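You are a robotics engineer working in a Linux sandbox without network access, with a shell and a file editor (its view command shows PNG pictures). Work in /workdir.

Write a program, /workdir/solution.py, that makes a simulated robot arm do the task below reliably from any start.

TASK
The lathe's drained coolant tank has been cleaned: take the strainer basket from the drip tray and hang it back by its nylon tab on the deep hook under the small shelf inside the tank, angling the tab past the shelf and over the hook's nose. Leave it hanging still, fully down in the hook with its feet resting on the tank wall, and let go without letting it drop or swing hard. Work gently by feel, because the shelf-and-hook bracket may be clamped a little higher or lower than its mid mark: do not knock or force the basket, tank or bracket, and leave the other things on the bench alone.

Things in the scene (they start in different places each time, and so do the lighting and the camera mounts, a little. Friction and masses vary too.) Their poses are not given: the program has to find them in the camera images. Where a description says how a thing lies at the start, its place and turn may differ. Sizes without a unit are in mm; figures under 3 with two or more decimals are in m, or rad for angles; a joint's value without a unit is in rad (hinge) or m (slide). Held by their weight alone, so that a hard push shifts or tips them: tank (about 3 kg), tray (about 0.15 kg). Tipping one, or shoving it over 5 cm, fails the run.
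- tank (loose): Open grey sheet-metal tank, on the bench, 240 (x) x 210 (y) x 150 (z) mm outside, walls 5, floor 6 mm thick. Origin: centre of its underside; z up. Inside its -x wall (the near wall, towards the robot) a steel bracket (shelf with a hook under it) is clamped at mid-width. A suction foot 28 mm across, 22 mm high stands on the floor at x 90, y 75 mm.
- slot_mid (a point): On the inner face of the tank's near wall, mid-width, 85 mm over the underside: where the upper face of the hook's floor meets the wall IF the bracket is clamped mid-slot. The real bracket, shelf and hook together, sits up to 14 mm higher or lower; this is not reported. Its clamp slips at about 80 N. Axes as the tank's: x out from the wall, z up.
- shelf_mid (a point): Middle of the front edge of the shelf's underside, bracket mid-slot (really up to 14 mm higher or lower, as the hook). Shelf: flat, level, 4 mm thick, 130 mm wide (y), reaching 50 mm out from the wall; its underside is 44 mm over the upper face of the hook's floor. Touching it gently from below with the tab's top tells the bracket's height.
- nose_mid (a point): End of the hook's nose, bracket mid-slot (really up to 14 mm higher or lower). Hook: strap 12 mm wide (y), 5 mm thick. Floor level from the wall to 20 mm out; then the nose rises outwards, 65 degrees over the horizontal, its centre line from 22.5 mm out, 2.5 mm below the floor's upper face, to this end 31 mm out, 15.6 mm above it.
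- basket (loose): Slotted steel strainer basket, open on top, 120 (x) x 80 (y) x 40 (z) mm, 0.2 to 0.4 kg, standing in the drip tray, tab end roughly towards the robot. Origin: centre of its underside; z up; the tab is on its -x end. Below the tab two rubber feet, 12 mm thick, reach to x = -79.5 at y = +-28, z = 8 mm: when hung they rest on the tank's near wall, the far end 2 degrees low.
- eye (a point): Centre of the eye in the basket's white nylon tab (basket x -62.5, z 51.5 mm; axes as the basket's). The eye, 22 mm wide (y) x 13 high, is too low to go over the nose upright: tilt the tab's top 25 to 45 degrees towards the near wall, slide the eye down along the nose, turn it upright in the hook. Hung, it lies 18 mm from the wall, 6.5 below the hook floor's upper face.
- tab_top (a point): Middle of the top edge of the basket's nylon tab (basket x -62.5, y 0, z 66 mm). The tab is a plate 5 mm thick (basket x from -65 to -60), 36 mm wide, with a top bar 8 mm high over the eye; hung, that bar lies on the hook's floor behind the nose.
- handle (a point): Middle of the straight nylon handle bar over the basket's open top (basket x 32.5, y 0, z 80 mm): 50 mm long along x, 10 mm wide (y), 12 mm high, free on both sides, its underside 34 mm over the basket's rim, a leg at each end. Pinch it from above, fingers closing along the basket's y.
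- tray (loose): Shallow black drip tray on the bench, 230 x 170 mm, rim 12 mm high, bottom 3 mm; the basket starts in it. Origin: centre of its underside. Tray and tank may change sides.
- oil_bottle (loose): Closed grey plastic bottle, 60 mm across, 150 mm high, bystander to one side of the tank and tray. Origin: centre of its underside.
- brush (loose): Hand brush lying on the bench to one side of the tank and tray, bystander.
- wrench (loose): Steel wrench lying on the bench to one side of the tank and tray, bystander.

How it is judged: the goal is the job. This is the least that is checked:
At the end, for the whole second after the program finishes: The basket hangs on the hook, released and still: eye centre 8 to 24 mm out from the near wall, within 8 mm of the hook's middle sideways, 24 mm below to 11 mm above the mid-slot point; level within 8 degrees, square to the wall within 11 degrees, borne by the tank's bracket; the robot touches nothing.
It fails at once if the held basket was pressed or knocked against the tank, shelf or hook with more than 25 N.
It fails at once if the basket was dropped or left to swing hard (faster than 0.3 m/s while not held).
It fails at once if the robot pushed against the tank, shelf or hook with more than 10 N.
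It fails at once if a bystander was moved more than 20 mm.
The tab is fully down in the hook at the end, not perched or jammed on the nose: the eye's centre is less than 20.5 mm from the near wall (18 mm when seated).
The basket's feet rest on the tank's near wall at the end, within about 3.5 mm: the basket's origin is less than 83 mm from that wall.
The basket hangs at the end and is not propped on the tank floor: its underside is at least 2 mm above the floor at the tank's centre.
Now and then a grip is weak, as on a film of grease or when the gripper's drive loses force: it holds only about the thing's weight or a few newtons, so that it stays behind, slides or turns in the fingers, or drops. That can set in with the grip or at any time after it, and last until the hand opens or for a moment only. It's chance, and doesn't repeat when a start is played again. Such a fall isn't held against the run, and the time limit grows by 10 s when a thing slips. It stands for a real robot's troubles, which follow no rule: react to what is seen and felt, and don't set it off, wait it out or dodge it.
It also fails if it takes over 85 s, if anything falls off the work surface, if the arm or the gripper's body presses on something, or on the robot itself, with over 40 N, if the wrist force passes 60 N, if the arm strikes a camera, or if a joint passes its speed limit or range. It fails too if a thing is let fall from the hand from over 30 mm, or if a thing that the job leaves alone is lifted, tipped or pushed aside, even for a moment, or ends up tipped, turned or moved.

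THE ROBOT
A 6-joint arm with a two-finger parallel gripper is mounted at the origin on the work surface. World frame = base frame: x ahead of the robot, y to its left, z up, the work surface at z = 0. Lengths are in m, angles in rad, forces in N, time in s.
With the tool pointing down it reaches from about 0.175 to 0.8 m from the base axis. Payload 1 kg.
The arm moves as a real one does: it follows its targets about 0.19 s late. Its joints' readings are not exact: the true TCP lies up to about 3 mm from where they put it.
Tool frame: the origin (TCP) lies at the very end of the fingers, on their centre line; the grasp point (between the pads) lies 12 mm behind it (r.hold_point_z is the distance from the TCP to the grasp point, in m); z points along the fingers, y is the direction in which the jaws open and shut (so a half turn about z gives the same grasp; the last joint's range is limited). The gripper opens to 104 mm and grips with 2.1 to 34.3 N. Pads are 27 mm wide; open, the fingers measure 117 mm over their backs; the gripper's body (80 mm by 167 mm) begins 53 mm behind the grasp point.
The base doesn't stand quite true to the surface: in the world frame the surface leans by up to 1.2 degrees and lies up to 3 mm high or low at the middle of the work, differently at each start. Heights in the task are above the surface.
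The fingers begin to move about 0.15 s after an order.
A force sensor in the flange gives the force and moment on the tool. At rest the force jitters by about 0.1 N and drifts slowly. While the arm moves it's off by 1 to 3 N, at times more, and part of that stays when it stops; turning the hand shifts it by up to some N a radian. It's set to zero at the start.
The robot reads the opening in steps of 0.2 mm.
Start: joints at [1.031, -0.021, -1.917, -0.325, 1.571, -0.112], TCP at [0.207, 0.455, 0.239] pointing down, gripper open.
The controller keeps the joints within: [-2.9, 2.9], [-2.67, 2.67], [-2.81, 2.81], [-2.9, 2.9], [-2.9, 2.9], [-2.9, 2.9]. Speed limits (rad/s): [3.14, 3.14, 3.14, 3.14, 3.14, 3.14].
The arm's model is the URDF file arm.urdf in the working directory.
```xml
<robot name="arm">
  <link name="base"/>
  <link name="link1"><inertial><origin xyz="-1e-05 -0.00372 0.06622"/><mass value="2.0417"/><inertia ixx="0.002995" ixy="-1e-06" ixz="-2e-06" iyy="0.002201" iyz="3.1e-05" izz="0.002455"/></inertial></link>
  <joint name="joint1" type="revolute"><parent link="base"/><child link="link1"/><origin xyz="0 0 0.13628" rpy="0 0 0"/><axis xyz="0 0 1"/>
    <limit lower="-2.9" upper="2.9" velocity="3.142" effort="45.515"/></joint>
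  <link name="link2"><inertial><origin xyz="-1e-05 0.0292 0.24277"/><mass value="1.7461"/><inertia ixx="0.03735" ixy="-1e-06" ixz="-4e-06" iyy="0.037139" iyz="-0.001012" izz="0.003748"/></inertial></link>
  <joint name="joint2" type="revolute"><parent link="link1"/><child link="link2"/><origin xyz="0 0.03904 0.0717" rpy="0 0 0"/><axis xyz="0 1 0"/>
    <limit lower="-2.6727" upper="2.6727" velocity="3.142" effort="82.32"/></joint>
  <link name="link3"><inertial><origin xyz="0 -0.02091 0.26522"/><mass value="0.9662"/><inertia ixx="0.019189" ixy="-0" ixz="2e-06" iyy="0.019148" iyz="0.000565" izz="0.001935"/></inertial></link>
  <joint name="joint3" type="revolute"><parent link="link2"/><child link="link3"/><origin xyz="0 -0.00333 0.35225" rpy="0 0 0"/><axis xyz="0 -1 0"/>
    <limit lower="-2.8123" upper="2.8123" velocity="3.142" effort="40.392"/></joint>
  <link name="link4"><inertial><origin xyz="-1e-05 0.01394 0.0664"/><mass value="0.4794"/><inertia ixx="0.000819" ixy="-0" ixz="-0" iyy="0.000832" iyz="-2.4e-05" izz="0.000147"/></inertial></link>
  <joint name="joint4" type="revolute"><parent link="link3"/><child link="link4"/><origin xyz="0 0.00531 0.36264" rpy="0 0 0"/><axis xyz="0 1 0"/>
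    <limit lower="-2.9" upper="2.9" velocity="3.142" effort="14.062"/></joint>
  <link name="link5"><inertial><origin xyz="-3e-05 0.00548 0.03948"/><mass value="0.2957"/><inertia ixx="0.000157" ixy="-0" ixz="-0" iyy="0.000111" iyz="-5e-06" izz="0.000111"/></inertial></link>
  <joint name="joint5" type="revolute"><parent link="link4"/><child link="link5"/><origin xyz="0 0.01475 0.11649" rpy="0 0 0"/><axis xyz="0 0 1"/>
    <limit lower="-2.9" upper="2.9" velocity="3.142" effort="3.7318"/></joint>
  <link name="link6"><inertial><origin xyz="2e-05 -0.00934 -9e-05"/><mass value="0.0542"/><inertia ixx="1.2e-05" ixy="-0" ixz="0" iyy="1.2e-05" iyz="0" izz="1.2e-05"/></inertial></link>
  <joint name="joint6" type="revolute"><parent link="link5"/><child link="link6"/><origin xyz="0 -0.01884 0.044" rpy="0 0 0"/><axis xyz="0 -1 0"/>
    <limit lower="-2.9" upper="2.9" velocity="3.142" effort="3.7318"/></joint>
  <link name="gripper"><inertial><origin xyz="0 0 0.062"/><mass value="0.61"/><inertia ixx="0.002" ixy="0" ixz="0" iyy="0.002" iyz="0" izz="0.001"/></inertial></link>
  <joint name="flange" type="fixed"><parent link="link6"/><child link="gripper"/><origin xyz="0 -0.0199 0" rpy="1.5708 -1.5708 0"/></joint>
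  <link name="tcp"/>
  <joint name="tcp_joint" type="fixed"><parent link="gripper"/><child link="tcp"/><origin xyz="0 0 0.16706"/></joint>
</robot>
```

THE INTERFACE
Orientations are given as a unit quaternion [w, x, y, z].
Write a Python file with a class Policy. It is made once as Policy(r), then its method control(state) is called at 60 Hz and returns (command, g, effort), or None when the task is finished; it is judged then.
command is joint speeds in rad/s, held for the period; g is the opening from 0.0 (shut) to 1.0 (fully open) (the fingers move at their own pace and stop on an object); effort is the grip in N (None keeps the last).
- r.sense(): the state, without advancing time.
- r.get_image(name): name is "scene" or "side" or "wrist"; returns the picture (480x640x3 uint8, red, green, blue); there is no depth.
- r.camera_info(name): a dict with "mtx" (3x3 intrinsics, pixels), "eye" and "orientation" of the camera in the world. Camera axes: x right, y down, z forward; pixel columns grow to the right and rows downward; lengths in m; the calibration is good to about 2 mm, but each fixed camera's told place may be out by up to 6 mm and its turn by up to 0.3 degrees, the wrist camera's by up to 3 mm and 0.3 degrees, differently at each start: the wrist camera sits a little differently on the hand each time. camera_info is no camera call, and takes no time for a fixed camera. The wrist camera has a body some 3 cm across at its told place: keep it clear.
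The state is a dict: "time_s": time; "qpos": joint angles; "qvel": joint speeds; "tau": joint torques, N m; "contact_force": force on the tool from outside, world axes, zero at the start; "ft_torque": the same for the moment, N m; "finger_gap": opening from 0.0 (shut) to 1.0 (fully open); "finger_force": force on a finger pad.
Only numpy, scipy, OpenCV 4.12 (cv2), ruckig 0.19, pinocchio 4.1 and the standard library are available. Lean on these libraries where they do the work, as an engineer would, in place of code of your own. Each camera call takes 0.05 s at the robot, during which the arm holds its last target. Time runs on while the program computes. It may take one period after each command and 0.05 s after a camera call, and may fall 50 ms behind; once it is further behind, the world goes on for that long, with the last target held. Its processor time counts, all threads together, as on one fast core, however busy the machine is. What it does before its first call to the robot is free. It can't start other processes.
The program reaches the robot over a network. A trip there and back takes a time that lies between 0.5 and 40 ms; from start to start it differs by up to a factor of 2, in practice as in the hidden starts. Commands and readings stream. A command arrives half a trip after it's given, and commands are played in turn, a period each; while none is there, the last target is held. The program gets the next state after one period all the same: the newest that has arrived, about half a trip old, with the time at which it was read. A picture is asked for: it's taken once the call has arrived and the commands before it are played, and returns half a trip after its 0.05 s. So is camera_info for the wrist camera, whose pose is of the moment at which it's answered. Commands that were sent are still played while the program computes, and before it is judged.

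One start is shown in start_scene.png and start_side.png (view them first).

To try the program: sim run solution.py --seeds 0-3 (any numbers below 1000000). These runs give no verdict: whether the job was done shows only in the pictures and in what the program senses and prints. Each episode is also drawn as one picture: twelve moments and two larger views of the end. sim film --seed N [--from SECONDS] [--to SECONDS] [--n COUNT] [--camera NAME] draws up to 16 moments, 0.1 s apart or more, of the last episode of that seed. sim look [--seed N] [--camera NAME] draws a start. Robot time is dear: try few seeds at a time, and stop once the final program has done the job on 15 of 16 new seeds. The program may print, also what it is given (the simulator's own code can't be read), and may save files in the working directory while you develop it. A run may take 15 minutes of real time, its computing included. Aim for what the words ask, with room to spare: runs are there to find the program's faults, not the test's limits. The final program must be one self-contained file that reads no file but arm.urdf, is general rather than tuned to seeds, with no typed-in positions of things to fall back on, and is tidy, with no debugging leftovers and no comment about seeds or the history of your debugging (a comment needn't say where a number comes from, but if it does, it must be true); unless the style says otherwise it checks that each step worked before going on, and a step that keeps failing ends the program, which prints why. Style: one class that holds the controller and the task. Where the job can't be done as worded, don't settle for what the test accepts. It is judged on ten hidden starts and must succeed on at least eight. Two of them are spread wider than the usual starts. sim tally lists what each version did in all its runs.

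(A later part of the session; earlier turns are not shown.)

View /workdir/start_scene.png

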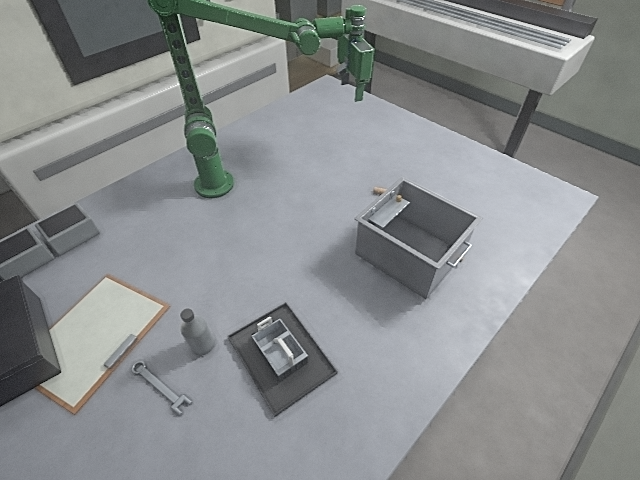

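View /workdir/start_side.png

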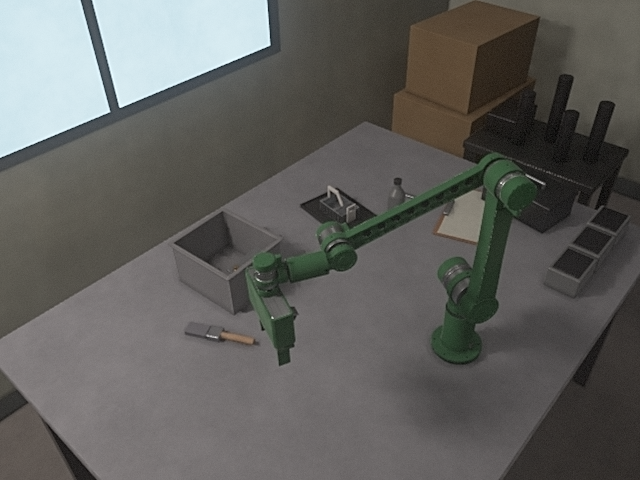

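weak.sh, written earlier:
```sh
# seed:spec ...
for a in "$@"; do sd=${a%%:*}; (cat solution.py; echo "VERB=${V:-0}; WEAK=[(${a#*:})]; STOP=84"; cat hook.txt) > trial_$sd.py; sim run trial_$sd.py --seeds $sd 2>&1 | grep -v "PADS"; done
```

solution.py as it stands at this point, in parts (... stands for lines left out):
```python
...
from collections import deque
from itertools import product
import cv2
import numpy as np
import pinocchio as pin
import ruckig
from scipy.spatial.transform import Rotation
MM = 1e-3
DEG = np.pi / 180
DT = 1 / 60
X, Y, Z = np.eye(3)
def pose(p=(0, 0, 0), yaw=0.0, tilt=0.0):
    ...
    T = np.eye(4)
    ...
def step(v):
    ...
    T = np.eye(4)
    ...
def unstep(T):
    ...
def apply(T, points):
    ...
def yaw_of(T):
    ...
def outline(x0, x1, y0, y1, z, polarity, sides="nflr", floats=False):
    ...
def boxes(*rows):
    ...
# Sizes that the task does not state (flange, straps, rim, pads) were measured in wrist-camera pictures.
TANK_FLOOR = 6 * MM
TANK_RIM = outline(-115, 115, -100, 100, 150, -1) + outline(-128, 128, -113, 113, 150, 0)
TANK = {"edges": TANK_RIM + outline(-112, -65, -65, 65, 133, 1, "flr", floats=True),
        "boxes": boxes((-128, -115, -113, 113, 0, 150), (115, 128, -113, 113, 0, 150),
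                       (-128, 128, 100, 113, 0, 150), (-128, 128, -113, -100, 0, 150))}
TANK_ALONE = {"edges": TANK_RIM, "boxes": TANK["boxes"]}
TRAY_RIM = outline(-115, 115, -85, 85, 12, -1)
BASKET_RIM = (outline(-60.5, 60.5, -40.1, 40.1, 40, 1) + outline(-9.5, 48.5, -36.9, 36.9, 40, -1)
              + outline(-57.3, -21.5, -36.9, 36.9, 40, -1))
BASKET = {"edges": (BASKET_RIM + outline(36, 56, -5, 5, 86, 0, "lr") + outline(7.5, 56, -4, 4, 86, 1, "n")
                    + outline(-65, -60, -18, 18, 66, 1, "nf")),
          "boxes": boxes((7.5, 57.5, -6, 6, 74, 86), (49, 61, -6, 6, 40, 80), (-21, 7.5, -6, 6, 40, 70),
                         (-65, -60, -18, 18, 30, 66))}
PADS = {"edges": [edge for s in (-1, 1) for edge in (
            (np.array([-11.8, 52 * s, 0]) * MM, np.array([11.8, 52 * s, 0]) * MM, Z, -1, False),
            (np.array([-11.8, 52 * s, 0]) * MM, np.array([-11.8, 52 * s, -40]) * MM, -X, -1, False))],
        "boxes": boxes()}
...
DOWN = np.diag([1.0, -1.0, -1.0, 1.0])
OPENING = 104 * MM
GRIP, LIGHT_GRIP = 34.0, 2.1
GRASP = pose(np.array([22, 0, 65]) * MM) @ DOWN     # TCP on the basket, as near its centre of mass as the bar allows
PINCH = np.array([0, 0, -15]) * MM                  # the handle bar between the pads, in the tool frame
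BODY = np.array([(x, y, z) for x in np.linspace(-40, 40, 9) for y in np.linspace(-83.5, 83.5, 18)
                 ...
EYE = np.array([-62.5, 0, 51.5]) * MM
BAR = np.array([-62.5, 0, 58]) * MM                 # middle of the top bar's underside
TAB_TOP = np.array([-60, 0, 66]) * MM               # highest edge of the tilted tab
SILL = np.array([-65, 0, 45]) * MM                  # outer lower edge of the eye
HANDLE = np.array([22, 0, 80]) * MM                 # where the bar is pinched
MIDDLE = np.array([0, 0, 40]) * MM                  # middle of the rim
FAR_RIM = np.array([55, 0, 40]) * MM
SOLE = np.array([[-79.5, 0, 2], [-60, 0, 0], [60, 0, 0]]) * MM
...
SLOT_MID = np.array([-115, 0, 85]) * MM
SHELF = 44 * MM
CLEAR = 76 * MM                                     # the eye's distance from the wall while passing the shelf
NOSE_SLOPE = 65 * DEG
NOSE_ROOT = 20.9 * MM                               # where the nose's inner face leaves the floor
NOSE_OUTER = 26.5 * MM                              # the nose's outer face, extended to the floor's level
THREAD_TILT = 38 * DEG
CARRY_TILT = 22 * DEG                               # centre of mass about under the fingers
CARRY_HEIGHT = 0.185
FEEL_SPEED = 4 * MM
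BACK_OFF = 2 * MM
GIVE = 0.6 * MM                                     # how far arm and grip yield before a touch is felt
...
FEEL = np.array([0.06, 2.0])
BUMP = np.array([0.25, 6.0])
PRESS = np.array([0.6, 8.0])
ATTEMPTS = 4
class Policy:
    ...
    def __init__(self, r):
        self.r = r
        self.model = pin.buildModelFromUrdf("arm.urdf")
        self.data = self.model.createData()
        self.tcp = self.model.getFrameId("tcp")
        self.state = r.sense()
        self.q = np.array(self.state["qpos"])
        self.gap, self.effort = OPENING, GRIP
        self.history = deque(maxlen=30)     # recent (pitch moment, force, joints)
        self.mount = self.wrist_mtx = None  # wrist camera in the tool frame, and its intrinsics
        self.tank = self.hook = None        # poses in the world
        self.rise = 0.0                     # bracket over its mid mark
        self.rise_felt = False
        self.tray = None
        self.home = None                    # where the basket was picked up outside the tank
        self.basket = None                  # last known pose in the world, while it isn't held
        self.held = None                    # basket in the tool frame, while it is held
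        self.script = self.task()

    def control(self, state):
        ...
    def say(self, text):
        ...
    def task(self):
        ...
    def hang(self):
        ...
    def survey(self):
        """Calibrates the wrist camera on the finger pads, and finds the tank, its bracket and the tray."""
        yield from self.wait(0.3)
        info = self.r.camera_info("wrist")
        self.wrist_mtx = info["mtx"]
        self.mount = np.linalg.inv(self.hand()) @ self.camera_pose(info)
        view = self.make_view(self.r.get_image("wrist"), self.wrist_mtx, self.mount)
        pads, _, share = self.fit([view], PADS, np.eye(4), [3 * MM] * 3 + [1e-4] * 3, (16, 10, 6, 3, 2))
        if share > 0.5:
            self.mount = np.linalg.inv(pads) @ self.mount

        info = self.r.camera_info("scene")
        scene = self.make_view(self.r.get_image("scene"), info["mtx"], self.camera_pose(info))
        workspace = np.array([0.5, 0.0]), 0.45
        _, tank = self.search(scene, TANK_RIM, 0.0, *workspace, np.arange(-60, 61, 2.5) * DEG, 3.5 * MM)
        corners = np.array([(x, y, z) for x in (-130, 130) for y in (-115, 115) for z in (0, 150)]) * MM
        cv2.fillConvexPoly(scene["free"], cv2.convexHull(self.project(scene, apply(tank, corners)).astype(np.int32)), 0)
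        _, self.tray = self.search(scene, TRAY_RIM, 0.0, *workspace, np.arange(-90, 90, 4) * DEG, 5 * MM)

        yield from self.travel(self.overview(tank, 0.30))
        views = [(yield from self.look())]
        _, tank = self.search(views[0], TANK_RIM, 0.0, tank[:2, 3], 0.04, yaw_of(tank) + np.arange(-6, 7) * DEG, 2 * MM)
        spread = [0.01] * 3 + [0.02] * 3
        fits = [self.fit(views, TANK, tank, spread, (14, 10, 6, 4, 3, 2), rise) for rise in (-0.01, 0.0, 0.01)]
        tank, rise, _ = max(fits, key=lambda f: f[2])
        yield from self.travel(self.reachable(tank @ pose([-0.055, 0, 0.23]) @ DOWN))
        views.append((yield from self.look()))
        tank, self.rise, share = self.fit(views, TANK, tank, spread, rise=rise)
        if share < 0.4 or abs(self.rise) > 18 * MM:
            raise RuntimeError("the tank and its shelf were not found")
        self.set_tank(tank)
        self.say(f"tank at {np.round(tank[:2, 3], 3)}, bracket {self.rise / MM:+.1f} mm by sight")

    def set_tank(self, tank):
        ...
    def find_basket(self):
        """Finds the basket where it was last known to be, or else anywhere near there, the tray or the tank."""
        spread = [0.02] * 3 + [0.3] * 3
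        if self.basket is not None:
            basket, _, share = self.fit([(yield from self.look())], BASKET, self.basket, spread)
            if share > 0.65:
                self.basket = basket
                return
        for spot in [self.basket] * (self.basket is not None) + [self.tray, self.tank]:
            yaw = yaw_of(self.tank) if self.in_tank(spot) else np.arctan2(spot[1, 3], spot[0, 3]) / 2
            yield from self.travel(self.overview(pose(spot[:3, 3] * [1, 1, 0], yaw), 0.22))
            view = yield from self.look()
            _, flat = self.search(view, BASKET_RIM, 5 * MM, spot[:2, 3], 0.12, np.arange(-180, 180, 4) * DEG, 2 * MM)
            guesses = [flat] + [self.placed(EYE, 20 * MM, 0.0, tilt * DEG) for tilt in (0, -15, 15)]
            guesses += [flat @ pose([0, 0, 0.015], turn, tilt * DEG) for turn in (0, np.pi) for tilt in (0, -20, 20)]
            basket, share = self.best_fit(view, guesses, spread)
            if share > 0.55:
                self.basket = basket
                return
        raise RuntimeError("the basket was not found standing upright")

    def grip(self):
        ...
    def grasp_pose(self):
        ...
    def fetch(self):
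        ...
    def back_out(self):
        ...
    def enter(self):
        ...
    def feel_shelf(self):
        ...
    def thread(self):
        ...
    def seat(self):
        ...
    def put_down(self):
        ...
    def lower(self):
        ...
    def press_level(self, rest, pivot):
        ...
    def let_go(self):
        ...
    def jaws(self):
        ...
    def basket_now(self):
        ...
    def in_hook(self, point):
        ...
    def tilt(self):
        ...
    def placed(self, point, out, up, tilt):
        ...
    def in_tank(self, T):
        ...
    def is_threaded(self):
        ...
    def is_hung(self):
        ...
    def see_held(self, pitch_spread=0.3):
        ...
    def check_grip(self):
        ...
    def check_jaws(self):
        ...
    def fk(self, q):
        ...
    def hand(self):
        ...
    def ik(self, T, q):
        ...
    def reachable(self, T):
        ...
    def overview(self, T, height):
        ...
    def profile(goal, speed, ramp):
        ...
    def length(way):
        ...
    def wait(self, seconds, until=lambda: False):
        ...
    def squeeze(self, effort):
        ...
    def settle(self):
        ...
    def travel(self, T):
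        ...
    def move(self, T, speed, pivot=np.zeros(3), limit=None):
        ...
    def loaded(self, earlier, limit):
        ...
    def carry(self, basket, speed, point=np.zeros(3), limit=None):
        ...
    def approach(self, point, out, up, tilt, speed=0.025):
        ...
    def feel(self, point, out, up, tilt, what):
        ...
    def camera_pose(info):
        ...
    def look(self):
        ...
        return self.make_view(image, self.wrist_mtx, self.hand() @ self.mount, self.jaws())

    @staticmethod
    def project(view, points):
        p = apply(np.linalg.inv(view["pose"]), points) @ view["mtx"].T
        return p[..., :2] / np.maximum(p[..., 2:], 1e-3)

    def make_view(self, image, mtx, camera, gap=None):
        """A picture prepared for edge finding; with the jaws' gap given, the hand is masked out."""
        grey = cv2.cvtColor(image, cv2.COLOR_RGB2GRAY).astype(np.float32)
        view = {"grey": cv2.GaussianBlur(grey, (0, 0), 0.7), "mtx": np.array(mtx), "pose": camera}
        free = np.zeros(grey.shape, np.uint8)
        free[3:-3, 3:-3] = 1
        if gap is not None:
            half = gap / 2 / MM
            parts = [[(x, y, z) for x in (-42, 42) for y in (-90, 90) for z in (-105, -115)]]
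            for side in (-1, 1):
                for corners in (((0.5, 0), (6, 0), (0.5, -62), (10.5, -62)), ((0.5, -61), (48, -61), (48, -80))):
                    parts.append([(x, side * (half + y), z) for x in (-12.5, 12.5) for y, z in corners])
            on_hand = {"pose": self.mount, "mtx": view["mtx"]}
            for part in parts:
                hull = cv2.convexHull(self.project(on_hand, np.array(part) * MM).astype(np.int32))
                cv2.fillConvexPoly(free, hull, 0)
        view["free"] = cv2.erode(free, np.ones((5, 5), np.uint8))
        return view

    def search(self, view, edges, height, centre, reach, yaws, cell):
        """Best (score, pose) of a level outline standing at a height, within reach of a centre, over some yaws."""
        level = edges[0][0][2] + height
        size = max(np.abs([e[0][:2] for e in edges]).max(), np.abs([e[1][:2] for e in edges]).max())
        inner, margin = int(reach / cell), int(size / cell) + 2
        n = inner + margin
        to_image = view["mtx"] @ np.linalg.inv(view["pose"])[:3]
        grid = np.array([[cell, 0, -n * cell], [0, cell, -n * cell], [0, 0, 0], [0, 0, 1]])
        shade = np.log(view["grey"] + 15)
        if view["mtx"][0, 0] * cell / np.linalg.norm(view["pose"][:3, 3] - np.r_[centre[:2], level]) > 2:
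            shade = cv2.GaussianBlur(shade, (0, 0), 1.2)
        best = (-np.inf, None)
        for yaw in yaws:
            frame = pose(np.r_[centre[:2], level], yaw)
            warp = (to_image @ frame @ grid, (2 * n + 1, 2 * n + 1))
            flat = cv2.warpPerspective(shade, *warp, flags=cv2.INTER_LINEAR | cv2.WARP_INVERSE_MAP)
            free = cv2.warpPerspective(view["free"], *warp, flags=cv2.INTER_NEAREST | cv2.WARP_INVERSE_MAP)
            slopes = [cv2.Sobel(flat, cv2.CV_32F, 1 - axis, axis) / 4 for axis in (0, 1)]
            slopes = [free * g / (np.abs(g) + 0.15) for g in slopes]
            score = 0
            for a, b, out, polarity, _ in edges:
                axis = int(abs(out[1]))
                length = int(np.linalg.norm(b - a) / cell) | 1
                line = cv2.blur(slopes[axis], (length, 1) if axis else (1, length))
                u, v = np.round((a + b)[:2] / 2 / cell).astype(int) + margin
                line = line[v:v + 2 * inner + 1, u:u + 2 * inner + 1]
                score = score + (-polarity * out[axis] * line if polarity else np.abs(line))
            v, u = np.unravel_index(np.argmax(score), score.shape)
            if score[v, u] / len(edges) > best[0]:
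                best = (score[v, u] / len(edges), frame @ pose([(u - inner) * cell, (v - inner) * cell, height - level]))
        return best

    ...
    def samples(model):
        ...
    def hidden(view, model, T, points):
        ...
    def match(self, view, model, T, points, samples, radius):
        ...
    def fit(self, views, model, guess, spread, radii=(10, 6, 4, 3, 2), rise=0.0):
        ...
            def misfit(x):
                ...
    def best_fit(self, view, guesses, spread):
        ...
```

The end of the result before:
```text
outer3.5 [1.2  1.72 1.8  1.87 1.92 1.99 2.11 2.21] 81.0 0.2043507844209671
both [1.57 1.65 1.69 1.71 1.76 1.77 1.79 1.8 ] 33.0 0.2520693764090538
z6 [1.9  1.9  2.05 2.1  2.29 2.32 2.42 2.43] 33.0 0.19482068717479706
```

```bash
cd /workdir; python - <<'E'
exec(open('ed.py').read())
rep("outline(-115, 115, -85, 85, 12, -1)","outline(-117, 117, -87, 87, 6, -1)       # dark outline, half-way up the rim")
s=s.replace("-11.8, 52","-12.6, 52")
between("        corners = np.array([(x, y, z) for x in (-130","        yield from self.travel(self.overview(tank",'''        self.mask(scene, tank, product((-130, 130), (-115, 115), (0, 150)))
        for _ in range(2):
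            _, tray = self.search(scene, TRAY_RIM, 0.0, *workspace, np.arange(-90, 90, 3) * DEG, 4 * MM)
            self.mask(scene, tray, product((-130, 130), (-100, 100), (0, 15)))
            self.trays.append(tray)

''')
rep("        self.tray = None\n","        self.trays = []                     # the likeliest places of the tray\n")
rep("        for spot in [self.basket] * (self.basket is not None) + [self.tray, self.tank]:","        spots = self.trays if self.basket is None else [self.basket, self.tank, self.trays[0]]\n        for spot in spots:")
between("    def make_view(","    def search(",'''    def mask(self, view, T, corners):
        """Blanks out the part of a picture that a convex thing covers; its corners are in mm in the frame T."""
        pixels = self.project(view, apply(T, np.array(list(corners)) * MM))
        cv2.fillConvexPoly(view["free"], cv2.convexHull(pixels.astype(np.int32)), 0)

    def make_view(self, image, mtx, camera, gap=None):
        """A picture prepared for edge finding; with the jaws' gap given, the hand is masked out."""
        grey = cv2.cvtColor(image, cv2.COLOR_RGB2GRAY).astype(np.float32)
        view = {"grey": cv2.GaussianBlur(grey, (0, 0), 0.7), "mtx": np.array(mtx), "pose": camera,
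                "free": np.pad(np.ones(np.subtract(grey.shape, 6), np.uint8), 3)}
        if gap is not None:
            hand = camera @ np.linalg.inv(self.mount)
            self.mask(view, hand, product((-42, 42), (-90, 90), (-105, -115)))
            for side, part in product((-1, 1), FINGER):
                self.mask(view, hand, ((x, side * (gap / 2 / MM + y), z) for x in (-12.5, 12.5) for y, z in part))
        view["free"] = cv2.erode(view["free"], np.ones((5, 5), np.uint8))
        return view

''')
rep("BODY =","FINGER = (((0.5, 0), (6, 0), (0.5, -62), (10.5, -62)),     # (y from the pad, z) in mm: the finger, its slide\n          ((0.5, -61), (48, -61), (48, -80)))\nBODY =")
save()
E
bash weak.sh 18:4.6,1,0 13:6.8,1,0 19:0,99,2.1 20:14.5,99,2.1; python - <<'E'
import cv2
print(cv2.getNumThreads())
E
```

```text
seed 18: ran (28.46 s, 1.07 s of it while the program computed)
  peaks (forces smoothed over 0.04 s; joint_speed as a share of its limit): {'wrist_N': 2.82, 'joint_speed': 0.33}
  printed:
    tag 95303
      5.8 s  tank at [ 0.533 -0.232], bracket +11.0 mm by sight
    weak (4.6, 1, 0)
     19.3 s  attempt 1 failed: the basket fell out of the fingers
     19.7 s  the basket has dropped
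     26.8 s  giving up: the basket was not found standing upright
seed 18 drawn, picture: /workdir/pics/film_58_18.png
1 run
seed 13: ran (62.95 s, 0.92 s of it while the program computed)
  peaks (forces smoothed over 0.04 s; joint_speed as a share of its limit): {'wrist_N': 7.0, 'joint_speed': 0.37}
  printed:
    tag 31744
      5.3 s  tank at [ 0.563 -0.248], bracket +6.4 mm by sight
    weak (6.8, 1, 0)
     21.3 s  attempt 1 failed: the basket fell out of the fingers
     21.7 s  the basket has dropped
          eye(hook) [ 95.4  12.6 -33.8] eye(slot) [ 95.4  12.6 -27.4] mid [157.5   5.8 -45.5] origin 157.4 ypr [-6.3  0.2  0.2]
          clearance 5 [-4. -0.  0. -0.  0. -0.]
          clearance 6 [-4.  0.  0.  0.  0. -0.]
     40.4 s  shelf felt -0.0 mm from where it was seen
     44.5 s  nose felt +0.6 mm from where it was seen
     56.7 s  floor felt at -0.1 mm, nose's root at 19.2 mm, wall at -0.9 degrees
          eye(hook) [18.5 -0.4 -6.2] eye(slot) [19.1 -0.4  0.1] mid [ 80.5  -0.3 -20.2] origin 79.5 ypr [0.1 2.3 0.1]
     61.5 s  done: the basket hangs in the hook
seed 13 drawn, picture: /workdir/pics/film_59_13.png
1 run
seed 19: ran (61.65 s, 0.53 s of it while the program computed)
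  peaks (forces smoothed over 0.04 s; joint_speed as a share of its limit): {'wrist_N': 6.61, 'joint_speed': 0.33}
  printed:
    tag 16171
      5.6 s  tank at [ 0.66  -0.164], bracket +7.4 mm by sight
    weak (0, 99, 2.1)
     14.4 s  attempt 1 failed: the basket slipped in the fingers (7 mm, 8 degrees)
     38.6 s  shelf felt +1.1 mm from where it was seen
     42.9 s  nose felt +0.2 mm from where it was seen
     55.0 s  floor felt at -0.1 mm, nose's root at 19.6 mm, wall at -1.1 degrees
          eye(hook) [18.8  0.  -6.9] eye(slot) [18.9  0.   1.5] mid [ 80.7  -0.1 -20.9] origin 79.3 ypr [-0.1  2.3  0.1]
     60.3 s  done: the basket hangs in the hook
seed 19 drawn, picture: /workdir/pics/film_60_19.png
1 run
seed 20: ran (74.78 s, 0.69 s of it while the program computed)
  peaks (forces smoothed over 0.04 s; joint_speed as a share of its limit): {'wrist_N': 6.74, 'joint_speed': 0.38}
  printed:
    tag 98750
      5.3 s  tank at [ 0.648 -0.124], bracket +5.5 mm by sight
    weak (14.5, 99, 2.1)
     26.2 s  shelf felt +0.5 mm from where it was seen
     29.0 s  attempt 1 failed: the basket slipped in the fingers (6 mm, 5 degrees)
          eye(hook) [ 76.3   0.2 -32.8] eye(slot) [ 76.3   0.2 -26.9] mid [138.6   0.2 -44.8] origin 138.3 ypr [-0.1  0.5 -0.1]
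          clearance 16 [ 0. -0.  0.  0.  0. -0.]
          clearance 16 [ 0.  0.  0.  0.  0. -0.]
     51.9 s  shelf felt -0.5 mm from where it was seen
     56.0 s  nose felt +0.9 mm from where it was seen
     68.2 s  floor felt at -0.1 mm, nose's root at 19.4 mm, wall at -0.8 degrees
          eye(hook) [18.3 -0.  -6. ] eye(slot) [19.2 -0.  -0.6] mid [ 80.3  -0.  -20.1] origin 79.5 ypr [ 0.1  2.4 -0.3]
     73.3 s  done: the basket hangs in the hook
seed 20 drawn, picture: /workdir/pics/film_61_20.png
1 run
4
```

View /workdir/pics/film_58_18.png

```bash
cd /workdir; sed -n 1,420p solution.py
```

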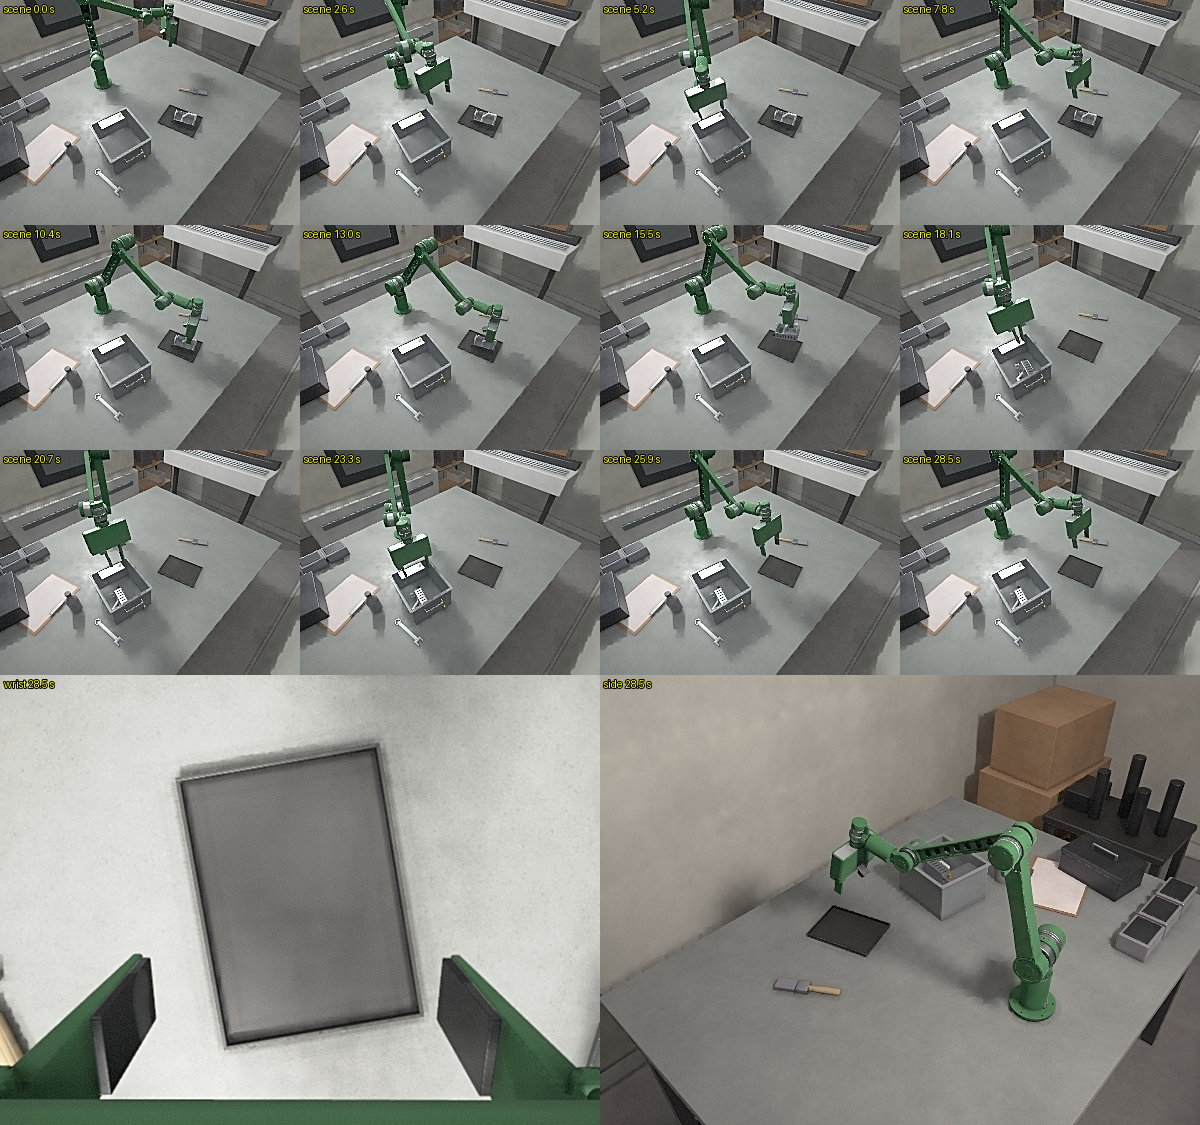

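```text
"""Hang the strainer basket on the hook inside the coolant tank.

The scene camera finds the tank and the tray roughly. Edge models fitted to wrist-camera pictures give the poses of
the tank, its bracket and the basket, also while the basket is held. The bracket's height, the hook's nose, the hook's
floor and the tank's wall are then felt with the basket itself, through the wrist's moment sensor.
"""
from collections import deque
from itertools import product

import cv2
import numpy as np
import pinocchio as pin
import ruckig
from scipy.spatial.transform import Rotation

MM = 1e-3
DEG = np.pi / 180
DT = 1 / 60
X, Y, Z = np.eye(3)


def pose(p=(0, 0, 0), yaw=0.0, tilt=0.0):
    """Homogeneous transform; a positive tilt raises the frame's x axis."""
    T = np.eye(4)
    T[:3, :3] = Rotation.from_euler("ZY", [yaw, -tilt]).as_matrix()
    T[:3, 3] = p
    return T


def step(v):
    """Transform made of a shift v[:3] and a rotation vector v[3:6]."""
    T = np.eye(4)
    T[:3, :3] = pin.exp3(np.asarray(v[3:6], float))
    T[:3, 3] = v[:3]
    return T


def unstep(T):
    return np.r_[T[:3, 3], pin.log3(np.ascontiguousarray(T[:3, :3]))]


def apply(T, points):
    return points @ T[:3, :3].T + T[:3, 3]


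def yaw_of(T):
    return np.arctan2(T[1, 0], T[0, 0])


def outline(x0, x1, y0, y1, z, polarity, sides="nflr", floats=False):
    """Near, far, left and right edges of a level rectangle given in mm.

    An edge is (end, end, outward direction, polarity, floats). Polarity is 1 if the inside is the brighter, -1 if
    it is the darker, 0 if unknown. An edge that floats belongs to the bracket, whose height is unknown.
    """
    ends = {"n": ((x0, y0), (x0, y1), -X), "f": ((x1, y0), (x1, y1), X),
            "l": ((x0, y1), (x1, y1), Y), "r": ((x0, y0), (x1, y0), -Y)}
    return [(np.r_[a, z] * MM, np.r_[b, z] * MM, out, polarity, floats) for a, b, out in map(ends.get, sides)]


def boxes(*rows):
    """Boxes (x0, x1, y0, y1, z0, z1) in mm that can hide an edge."""
    return np.array(rows, float).reshape(-1, 3, 2) * MM


# Sizes that the task does not state (flange, straps, rim, pads) were measured in wrist-camera pictures.
TANK_FLOOR = 6 * MM
TANK_RIM = outline(-115, 115, -100, 100, 150, -1) + outline(-128, 128, -113, 113, 150, 0)
TANK = {"edges": TANK_RIM + outline(-112, -65, -65, 65, 133, 1, "flr", floats=True),
        "boxes": boxes((-128, -115, -113, 113, 0, 150), (115, 128, -113, 113, 0, 150),
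                       (-128, 128, 100, 113, 0, 150), (-128, 128, -113, -100, 0, 150))}
TANK_ALONE = {"edges": TANK_RIM, "boxes": TANK["boxes"]}
TRAY_RIM = outline(-117, 117, -87, 87, 6, -1)       # dark outline, half-way up the rim
BASKET_RIM = (outline(-60.5, 60.5, -40.1, 40.1, 40, 1) + outline(-9.5, 48.5, -36.9, 36.9, 40, -1)
              + outline(-57.3, -21.5, -36.9, 36.9, 40, -1))
BASKET = {"edges": (BASKET_RIM + outline(36, 56, -5, 5, 86, 0, "lr") + outline(7.5, 56, -4, 4, 86, 1, "n")
                    + outline(-65, -60, -18, 18, 66, 1, "nf")),
          "boxes": boxes((7.5, 57.5, -6, 6, 74, 86), (49, 61, -6, 6, 40, 80), (-21, 7.5, -6, 6, 40, 70),
                         (-65, -60, -18, 18, 30, 66))}
PADS = {"edges": [edge for s in (-1, 1) for edge in (
            (np.array([-12.6, 52 * s, 0]) * MM, np.array([11.8, 52 * s, 0]) * MM, Z, -1, False),
            (np.array([-12.6, 52 * s, 0]) * MM, np.array([-12.6, 52 * s, -40]) * MM, -X, -1, False))],
        "boxes": boxes()}

# The hand.
DOWN = np.diag([1.0, -1.0, -1.0, 1.0])
OPENING = 104 * MM
GRIP, LIGHT_GRIP = 34.0, 2.1
GRASP = pose(np.array([22, 0, 65]) * MM) @ DOWN     # TCP on the basket, as near its centre of mass as the bar allows
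PINCH = np.array([0, 0, -15]) * MM                  # the handle bar between the pads, in the tool frame
FINGER = (((0.5, 0), (6, 0), (0.5, -62), (10.5, -62)),     # (y from the pad, z) in mm: the finger, its slide
          ((0.5, -61), (48, -61), (48, -80)))
BODY = np.array([(x, y, z) for x in np.linspace(-40, 40, 9) for y in np.linspace(-83.5, 83.5, 18)
                 for z in (-64.5, -80, -95)]) * MM  # the lower part of the gripper's body

# Points of the basket, in its own frame.
EYE = np.array([-62.5, 0, 51.5]) * MM
BAR = np.array([-62.5, 0, 58]) * MM                 # middle of the top bar's underside
TAB_TOP = np.array([-60, 0, 66]) * MM               # highest edge of the tilted tab
SILL = np.array([-65, 0, 45]) * MM                  # outer lower edge of the eye
HANDLE = np.array([22, 0, 80]) * MM                 # where the bar is pinched
MIDDLE = np.array([0, 0, 40]) * MM                  # middle of the rim
FAR_RIM = np.array([55, 0, 40]) * MM
SOLE = np.array([[-79.5, 0, 2], [-60, 0, 0], [60, 0, 0]]) * MM

# The hook's frame: origin where its floor meets the wall, x out from the wall, z up.
SLOT_MID = np.array([-115, 0, 85]) * MM
SHELF = 44 * MM
CLEAR = 76 * MM                                     # the eye's distance from the wall while passing the shelf
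NOSE_SLOPE = 65 * DEG
NOSE_ROOT = 20.9 * MM                               # where the nose's inner face leaves the floor
NOSE_OUTER = 26.5 * MM                              # the nose's outer face, extended to the floor's level

THREAD_TILT = 38 * DEG
CARRY_TILT = 22 * DEG                               # centre of mass about under the fingers
CARRY_HEIGHT = 0.185
FEEL_SPEED = 4 * MM
BACK_OFF = 2 * MM
GIVE = 0.6 * MM                                     # how far arm and grip yield before a touch is felt

# Changes of moment (N m) and force (N) that stop a move.
FEEL = np.array([0.06, 2.0])
BUMP = np.array([0.25, 6.0])
PRESS = np.array([0.6, 8.0])
ATTEMPTS = 4


class Policy:
    """Controller and task. The task is a generator that yields one joint target per period.

    A step that fails raises RuntimeError; the basket is then put down, found again and gripped anew.
    """

    def __init__(self, r):
        self.r = r
        self.model = pin.buildModelFromUrdf("arm.urdf")
        self.data = self.model.createData()
        self.tcp = self.model.getFrameId("tcp")
        self.state = r.sense()
        self.q = np.array(self.state["qpos"])
        self.gap, self.effort = OPENING, GRIP
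        self.history = deque(maxlen=30)     # recent (pitch moment, force, joints)
        self.mount = self.wrist_mtx = None  # wrist camera in the tool frame, and its intrinsics
        self.tank = self.hook = None        # poses in the world
        self.rise = 0.0                     # bracket over its mid mark
        self.rise_felt = False
        self.trays = []                     # the likeliest places of the tray
        self.home = None                    # where the basket was picked up outside the tank
        self.basket = None                  # last known pose in the world, while it isn't held
        self.held = None                    # basket in the tool frame, while it is held
        self.script = self.task()

    def control(self, state):
        self.state = state
        axis = self.fk(state["qpos"])[:3, 1]
        self.history.append(np.r_[axis @ state["ft_torque"], state["contact_force"], state["qpos"]])
        target = next(self.script, None)
        if target is None:
            return None
        speed = np.clip((target - self.q) / DT, -2.0, 2.0)
        self.q = self.q + speed * DT
        return speed, self.gap / OPENING, self.effort

    def say(self, text):
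        print(f"{self.state['time_s']:5.1f} s  {text}")

    # ------------------------------------------------------------------ the task

    def task(self):
        try:
            yield from self.survey()
            for attempt in range(ATTEMPTS + 1):
                yield from self.find_basket()
                if self.is_hung():
                    self.say("done: the basket hangs in the hook")
                    return
                if attempt == ATTEMPTS:
                    raise RuntimeError(f"the basket is not hung after {ATTEMPTS} attempts")
                try:
                    yield from self.hang()
                except RuntimeError as fault:
                    self.say(f"attempt {attempt + 1} failed: {fault}")
                    yield from self.put_down()
                yield from self.let_go()
        except RuntimeError as fault:
            self.say(f"giving up: {fault}")

    def hang(self):
        yield from self.grip()
        if not self.is_threaded():
            yield from (self.back_out() if self.in_tank(self.basket_now()) else self.fetch())
            yield from self.enter()
            if not self.rise_felt:
                yield from self.feel_shelf()
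            yield from self.thread()
        yield from self.seat()

    def survey(self):
        """Calibrates the wrist camera on the finger pads, and finds the tank, its bracket and the tray."""
        yield from self.wait(0.3)
        info = self.r.camera_info("wrist")
        self.wrist_mtx = info["mtx"]
        self.mount = np.linalg.inv(self.hand()) @ self.camera_pose(info)
        view = self.make_view(self.r.get_image("wrist"), self.wrist_mtx, self.mount)
        pads, _, share = self.fit([view], PADS, np.eye(4), [3 * MM] * 3 + [1e-4] * 3, (16, 10, 6, 3, 2))
        if share > 0.5:
            self.mount = np.linalg.inv(pads) @ self.mount

        info = self.r.camera_info("scene")
        scene = self.make_view(self.r.get_image("scene"), info["mtx"], self.camera_pose(info))
        workspace = np.array([0.5, 0.0]), 0.45
        _, tank = self.search(scene, TANK_RIM, 0.0, *workspace, np.arange(-60, 61, 2.5) * DEG, 3.5 * MM)
        self.mask(scene, tank, product((-130, 130), (-115, 115), (0, 150)))
        for _ in range(2):
            _, tray = self.search(scene, TRAY_RIM, 0.0, *workspace, np.arange(-90, 90, 3) * DEG, 4 * MM)
            self.mask(scene, tray, product((-130, 130), (-100, 100), (0, 15)))
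            self.trays.append(tray)

        yield from self.travel(self.overview(tank, 0.30))
        views = [(yield from self.look())]
        _, tank = self.search(views[0], TANK_RIM, 0.0, tank[:2, 3], 0.04, yaw_of(tank) + np.arange(-6, 7) * DEG, 2 * MM)
        spread = [0.01] * 3 + [0.02] * 3
        fits = [self.fit(views, TANK, tank, spread, (14, 10, 6, 4, 3, 2), rise) for rise in (-0.01, 0.0, 0.01)]
        tank, rise, _ = max(fits, key=lambda f: f[2])
        yield from self.travel(self.reachable(tank @ pose([-0.055, 0, 0.23]) @ DOWN))
        views.append((yield from self.look()))
        tank, self.rise, share = self.fit(views, TANK, tank, spread, rise=rise)
        if share < 0.4 or abs(self.rise) > 18 * MM:
            raise RuntimeError("the tank and its shelf were not found")
        self.set_tank(tank)
        self.say(f"tank at {np.round(tank[:2, 3], 3)}, bracket {self.rise / MM:+.1f} mm by sight")

    def set_tank(self, tank):
        self.tank = tank
        self.hook = tank @ pose(SLOT_MID + self.rise * Z)

    def find_basket(self):
        """Finds the basket where it was last known to be, or else anywhere near there, the tray or the tank."""
        spread = [0.02] * 3 + [0.3] * 3
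        if self.basket is not None:
            basket, _, share = self.fit([(yield from self.look())], BASKET, self.basket, spread)
            if share > 0.65:
                self.basket = basket
                return
        spots = self.trays if self.basket is None else [self.basket, self.tank, self.trays[0]]
        for spot in spots:
            yaw = yaw_of(self.tank) if self.in_tank(spot) else np.arctan2(spot[1, 3], spot[0, 3]) / 2
            yield from self.travel(self.overview(pose(spot[:3, 3] * [1, 1, 0], yaw), 0.22))
            view = yield from self.look()
            _, flat = self.search(view, BASKET_RIM, 5 * MM, spot[:2, 3], 0.12, np.arange(-180, 180, 4) * DEG, 2 * MM)
            guesses = [flat] + [self.placed(EYE, 20 * MM, 0.0, tilt * DEG) for tilt in (0, -15, 15)]
            guesses += [flat @ pose([0, 0, 0.015], turn, tilt * DEG) for turn in (0, np.pi) for tilt in (0, -20, 20)]
            basket, share = self.best_fit(view, guesses, spread)
            if share > 0.55:
                self.basket = basket
                return
        raise RuntimeError("the basket was not found standing upright")

    def grip(self):
        """Takes a close look at the basket and pinches its handle."""
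        above = pose([0, 0, -35 * MM])
        yield from self.travel(self.grasp_pose() @ above)
        standing = np.linalg.inv(self.tank) @ self.basket
        guess, spread = self.basket, [0.01] * 3 + [0.05] * 3
        if standing[2, 2] > np.cos(1.5 * DEG):
            guess, spread = self.tank @ pose(standing[:3, 3], yaw_of(standing)), [0.01] * 3 + [0.002, 0.002, 0.05]
        basket, _, share = self.fit([(yield from self.look())], BASKET, guess, spread)
        if share < 0.45:
            raise RuntimeError("the basket was not seen from close by")
        self.basket = basket
        if not self.in_tank(basket):
            self.home = basket
        grasp = self.grasp_pose()
        aside = abs(apply(np.linalg.inv(grasp) @ basket, HANDLE)[1])
        self.gap, self.effort = min(36 * MM + 2.5 * aside, OPENING), 8.0
        yield from self.move(grasp @ above, 0.06)
        yield from self.wait(0.6, lambda: self.jaws() < self.gap + 20 * MM)
        if (yield from self.move(grasp, 0.05, limit=BUMP)):
            raise RuntimeError("the hand bumped into something on its way to the handle")
        while self.gap > 0:
            self.gap = max(self.gap - 0.06 * DT, 0.0)
            yield self.q
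        yield from self.wait(1.0, lambda: self.jaws() < 12 * MM)
        yield from self.squeeze(GRIP)
        if not 7 * MM < self.jaws() < 14 * MM:
            raise RuntimeError("the fingers did not close on the handle")
        seen = DOWN @ np.linalg.inv(self.hand()) @ basket
        self.held = DOWN @ pose(apply(seen, HANDLE) * [1, 0, 1], tilt=np.arcsin(seen[2, 0])) @ pose(-HANDLE)
        far_wall_hides_it = self.in_tank(basket) and self.in_hook(MIDDLE)[0] > 0.15
        if not far_wall_hides_it:
            yield from self.see_held(0.004)

    def grasp_pose(self):
        """Hand pose on the handle, shifted or turned a little where the gripper's body would meet the tank."""
        centred = self.reachable(self.basket @ GRASP)
        shifts = product((0, -4, -8), range(-36, 37, 4), range(-24, 25, 8))
        for x, y, yaw in sorted(shifts, key=np.linalg.norm):
            hand = centred @ pose([x * MM, y * MM, 0], yaw * DEG)
            body = apply(np.linalg.inv(self.tank) @ hand, BODY)[:, None]
            outside = np.maximum(TANK["boxes"][..., 0] - body, body - TANK["boxes"][..., 1])
            if outside.max(2).min() > 4 * MM:
                return hand
        raise RuntimeError("the tank's wall leaves the hand no room at the handle")

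    def fetch(self):
        """Lifts the basket and carries it over the tank."""
        start = self.basket_now()
        lifted = pose(12 * MM * Z) @ start
        yield from self.carry(lifted, 0.05)
        yield from self.check_grip()
        high = pose(np.r_[start[:2, 3], self.tank[2, 3] + CARRY_HEIGHT + 0.03], yaw_of(start), CARRY_TILT)
        yield from self.carry(high, 0.2)
        over = self.placed(EYE, CLEAR, CARRY_HEIGHT + 0.055 - SLOT_MID[2] - self.rise, CARRY_TILT)
        yield from self.carry(over, 0.25)
        yield from self.check_grip()

    def back_out(self):
        """Takes a basket that is in the tank, but not on the hook, clear of the bracket and the far wall."""
        yield from self.carry(pose(4 * MM * Z) @ self.basket_now(), 0.02, limit=PRESS)
        if (yield from self.carry(self.placed(EYE, CLEAR, self.in_hook(EYE)[2], self.tilt()), 0.05, limit=PRESS)):
            raise RuntimeError("the basket caught on something in the tank")
        yield from self.see_held()

    def enter(self):
        """Brings the tilted tab to the level between nose and shelf, and measures the tank again from there."""
        if (yield from self.carry(self.placed(EYE, CLEAR, 22 * MM, THREAD_TILT), 0.075, EYE, PRESS)):
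            raise RuntimeError("the basket bumped into something on its way into the tank")
        view = yield from self.check_grip()
        tank, _, share = self.fit([view], TANK_ALONE, self.tank, [3 * MM] * 3 + [0.004] * 3)
        if share > 0.4:
            self.set_tank(tank)

    def feel_shelf(self):
        """Takes the bracket's height from a touch of the tab's top on the shelf's underside."""
        yield from self.approach(TAB_TOP, 40 * MM, SHELF - 5 * MM, THREAD_TILT, 0.04)
        touch = yield from self.feel(TAB_TOP, 40 * MM, SHELF + 8 * MM, THREAD_TILT, "the shelf")
        error = apply(touch, TAB_TOP)[2] - GIVE - SHELF
        yield from self.check_grip()
        self.say(f"shelf felt {error / MM:+.1f} mm from where it was seen")
        if error < -4 * MM:
            raise RuntimeError("the touch came too early to be the shelf")
        self.rise += error
        self.set_tank(self.tank)

    def thread(self):
        """Passes the top bar over the nose until the eye's sill touches the nose, then slides down along it."""
        height = 10.5 * MM
        face = NOSE_OUTER + height / np.tan(NOSE_SLOPE)
        yield from self.approach(SILL, face + 6 * MM, height, THREAD_TILT, 0.03)
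        touch = yield from self.feel(SILL, face - 5 * MM, height, THREAD_TILT, "the nose")
        out, _, up = apply(touch, SILL)
        error = out - NOSE_OUTER - up / np.tan(NOSE_SLOPE)
        yield from self.check_grip()
        self.say(f"nose felt {error / MM:+.1f} mm from where it was seen")
        if error > 4.5 * MM:
            raise RuntimeError("the tab met the nose beside its eye")
        self.rise_felt = True
        self.hook = self.hook @ pose(error * X)
        yield from self.approach(BAR, 18.5 * MM, 5 * MM, THREAD_TILT, 0.015)

    def seat(self):
        """Turns the basket upright in the hook, and lays its bar on the floor and the nose, its feet on the wall."""
        tilt = 4.5 * DEG
        yield from self.approach(BAR, 16.5 * MM, 3 * MM, tilt)
        yield from self.check_grip()
        floor = apply((yield from self.feel(BAR, 16.5 * MM, -6 * MM, tilt, "the hook's floor")), BAR)[2]
        nose = apply((yield from self.feel(BAR, 25 * MM, floor + BACK_OFF, tilt, "the nose's root")), BAR)[0]
        touch = yield from self.feel(BAR, nose - BACK_OFF, floor + BACK_OFF, -8 * DEG, "the wall")
        tilt = np.arcsin(touch[2, 0])
        self.say(f"floor felt at {floor / MM:+.1f} mm, nose's root at {nose / MM:.1f} mm, wall at {tilt / DEG:+.1f} degrees")
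        yield from self.carry(self.placed(BAR, nose - BACK_OFF, floor + GIVE, tilt), 0.008, BAR)
        yield from self.check_grip()

    def put_down(self):
        """Rests a basket that is still in the hand: in the hook if it is on it, else in the tank or the tray."""
        if self.held is None:
            return
        try:
            yield from self.see_held()
            for _ in range(3):
                if self.is_threaded():
                    rest, pivot = self.placed(BAR, 18 * MM, 0.5 * MM, 0.0), BAR
                else:
                    rest, pivot = (yield from self.lower()), SOLE[1]
                yield from self.press_level(rest, pivot)
                yield from self.see_held()
                if np.abs(apply(np.linalg.inv(rest) @ self.basket_now(), SOLE)[:, 2]).max() < 8 * MM:
                    return
            raise RuntimeError("the basket could not be put down")
        except RuntimeError:
            if self.jaws() > 5 * MM:
                raise
            self.say("the basket has dropped")
            self.basket, self.held = self.basket_now(), None

    def lower(self):
        """Lowers the basket, tilted as it is, to just over its place in the tank or the tray. Returns that place."""
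        rest = self.home
        if self.in_tank(self.basket_now()):
            rest = self.tank @ pose([SLOT_MID[0] + CLEAR - EYE[0], 0, TANK_FLOOR])
        for descend in (False, True):
            now = np.linalg.inv(rest) @ self.basket_now()
            height = apply(now, SOLE)[:, 2].min()
            shift = (EYE - apply(now, EYE)) * [1, 1, 0] + descend * min(0.0, 6 * MM - height) * Z
            if np.linalg.norm(shift) > 8 * MM:
                yield from self.carry(rest @ pose(shift) @ now, 0.1 if descend else 0.05, limit=PRESS)
                yield from self.see_held()
        return rest

    def press_level(self, rest, pivot):
        """Brings the basket to a resting pose with the hand about upright, letting it turn in the fingers."""
        turned = np.arcsin((self.held[:3, :3].T @ X)[2])
        excess = np.sign(turned) * max(abs(turned) - 8 * DEG, 0.0)
        hand = rest @ np.linalg.inv(self.held) @ pose(PINCH, tilt=excess) @ pose(-PINCH)
        if excess:
            self.effort = 10.0
        yield from self.move(hand, 0.03, apply(self.held, pivot), PRESS)

    def let_go(self):
        """Eases the grip and slides the pads down so that the basket settles, then opens the hand and draws it back."""
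```

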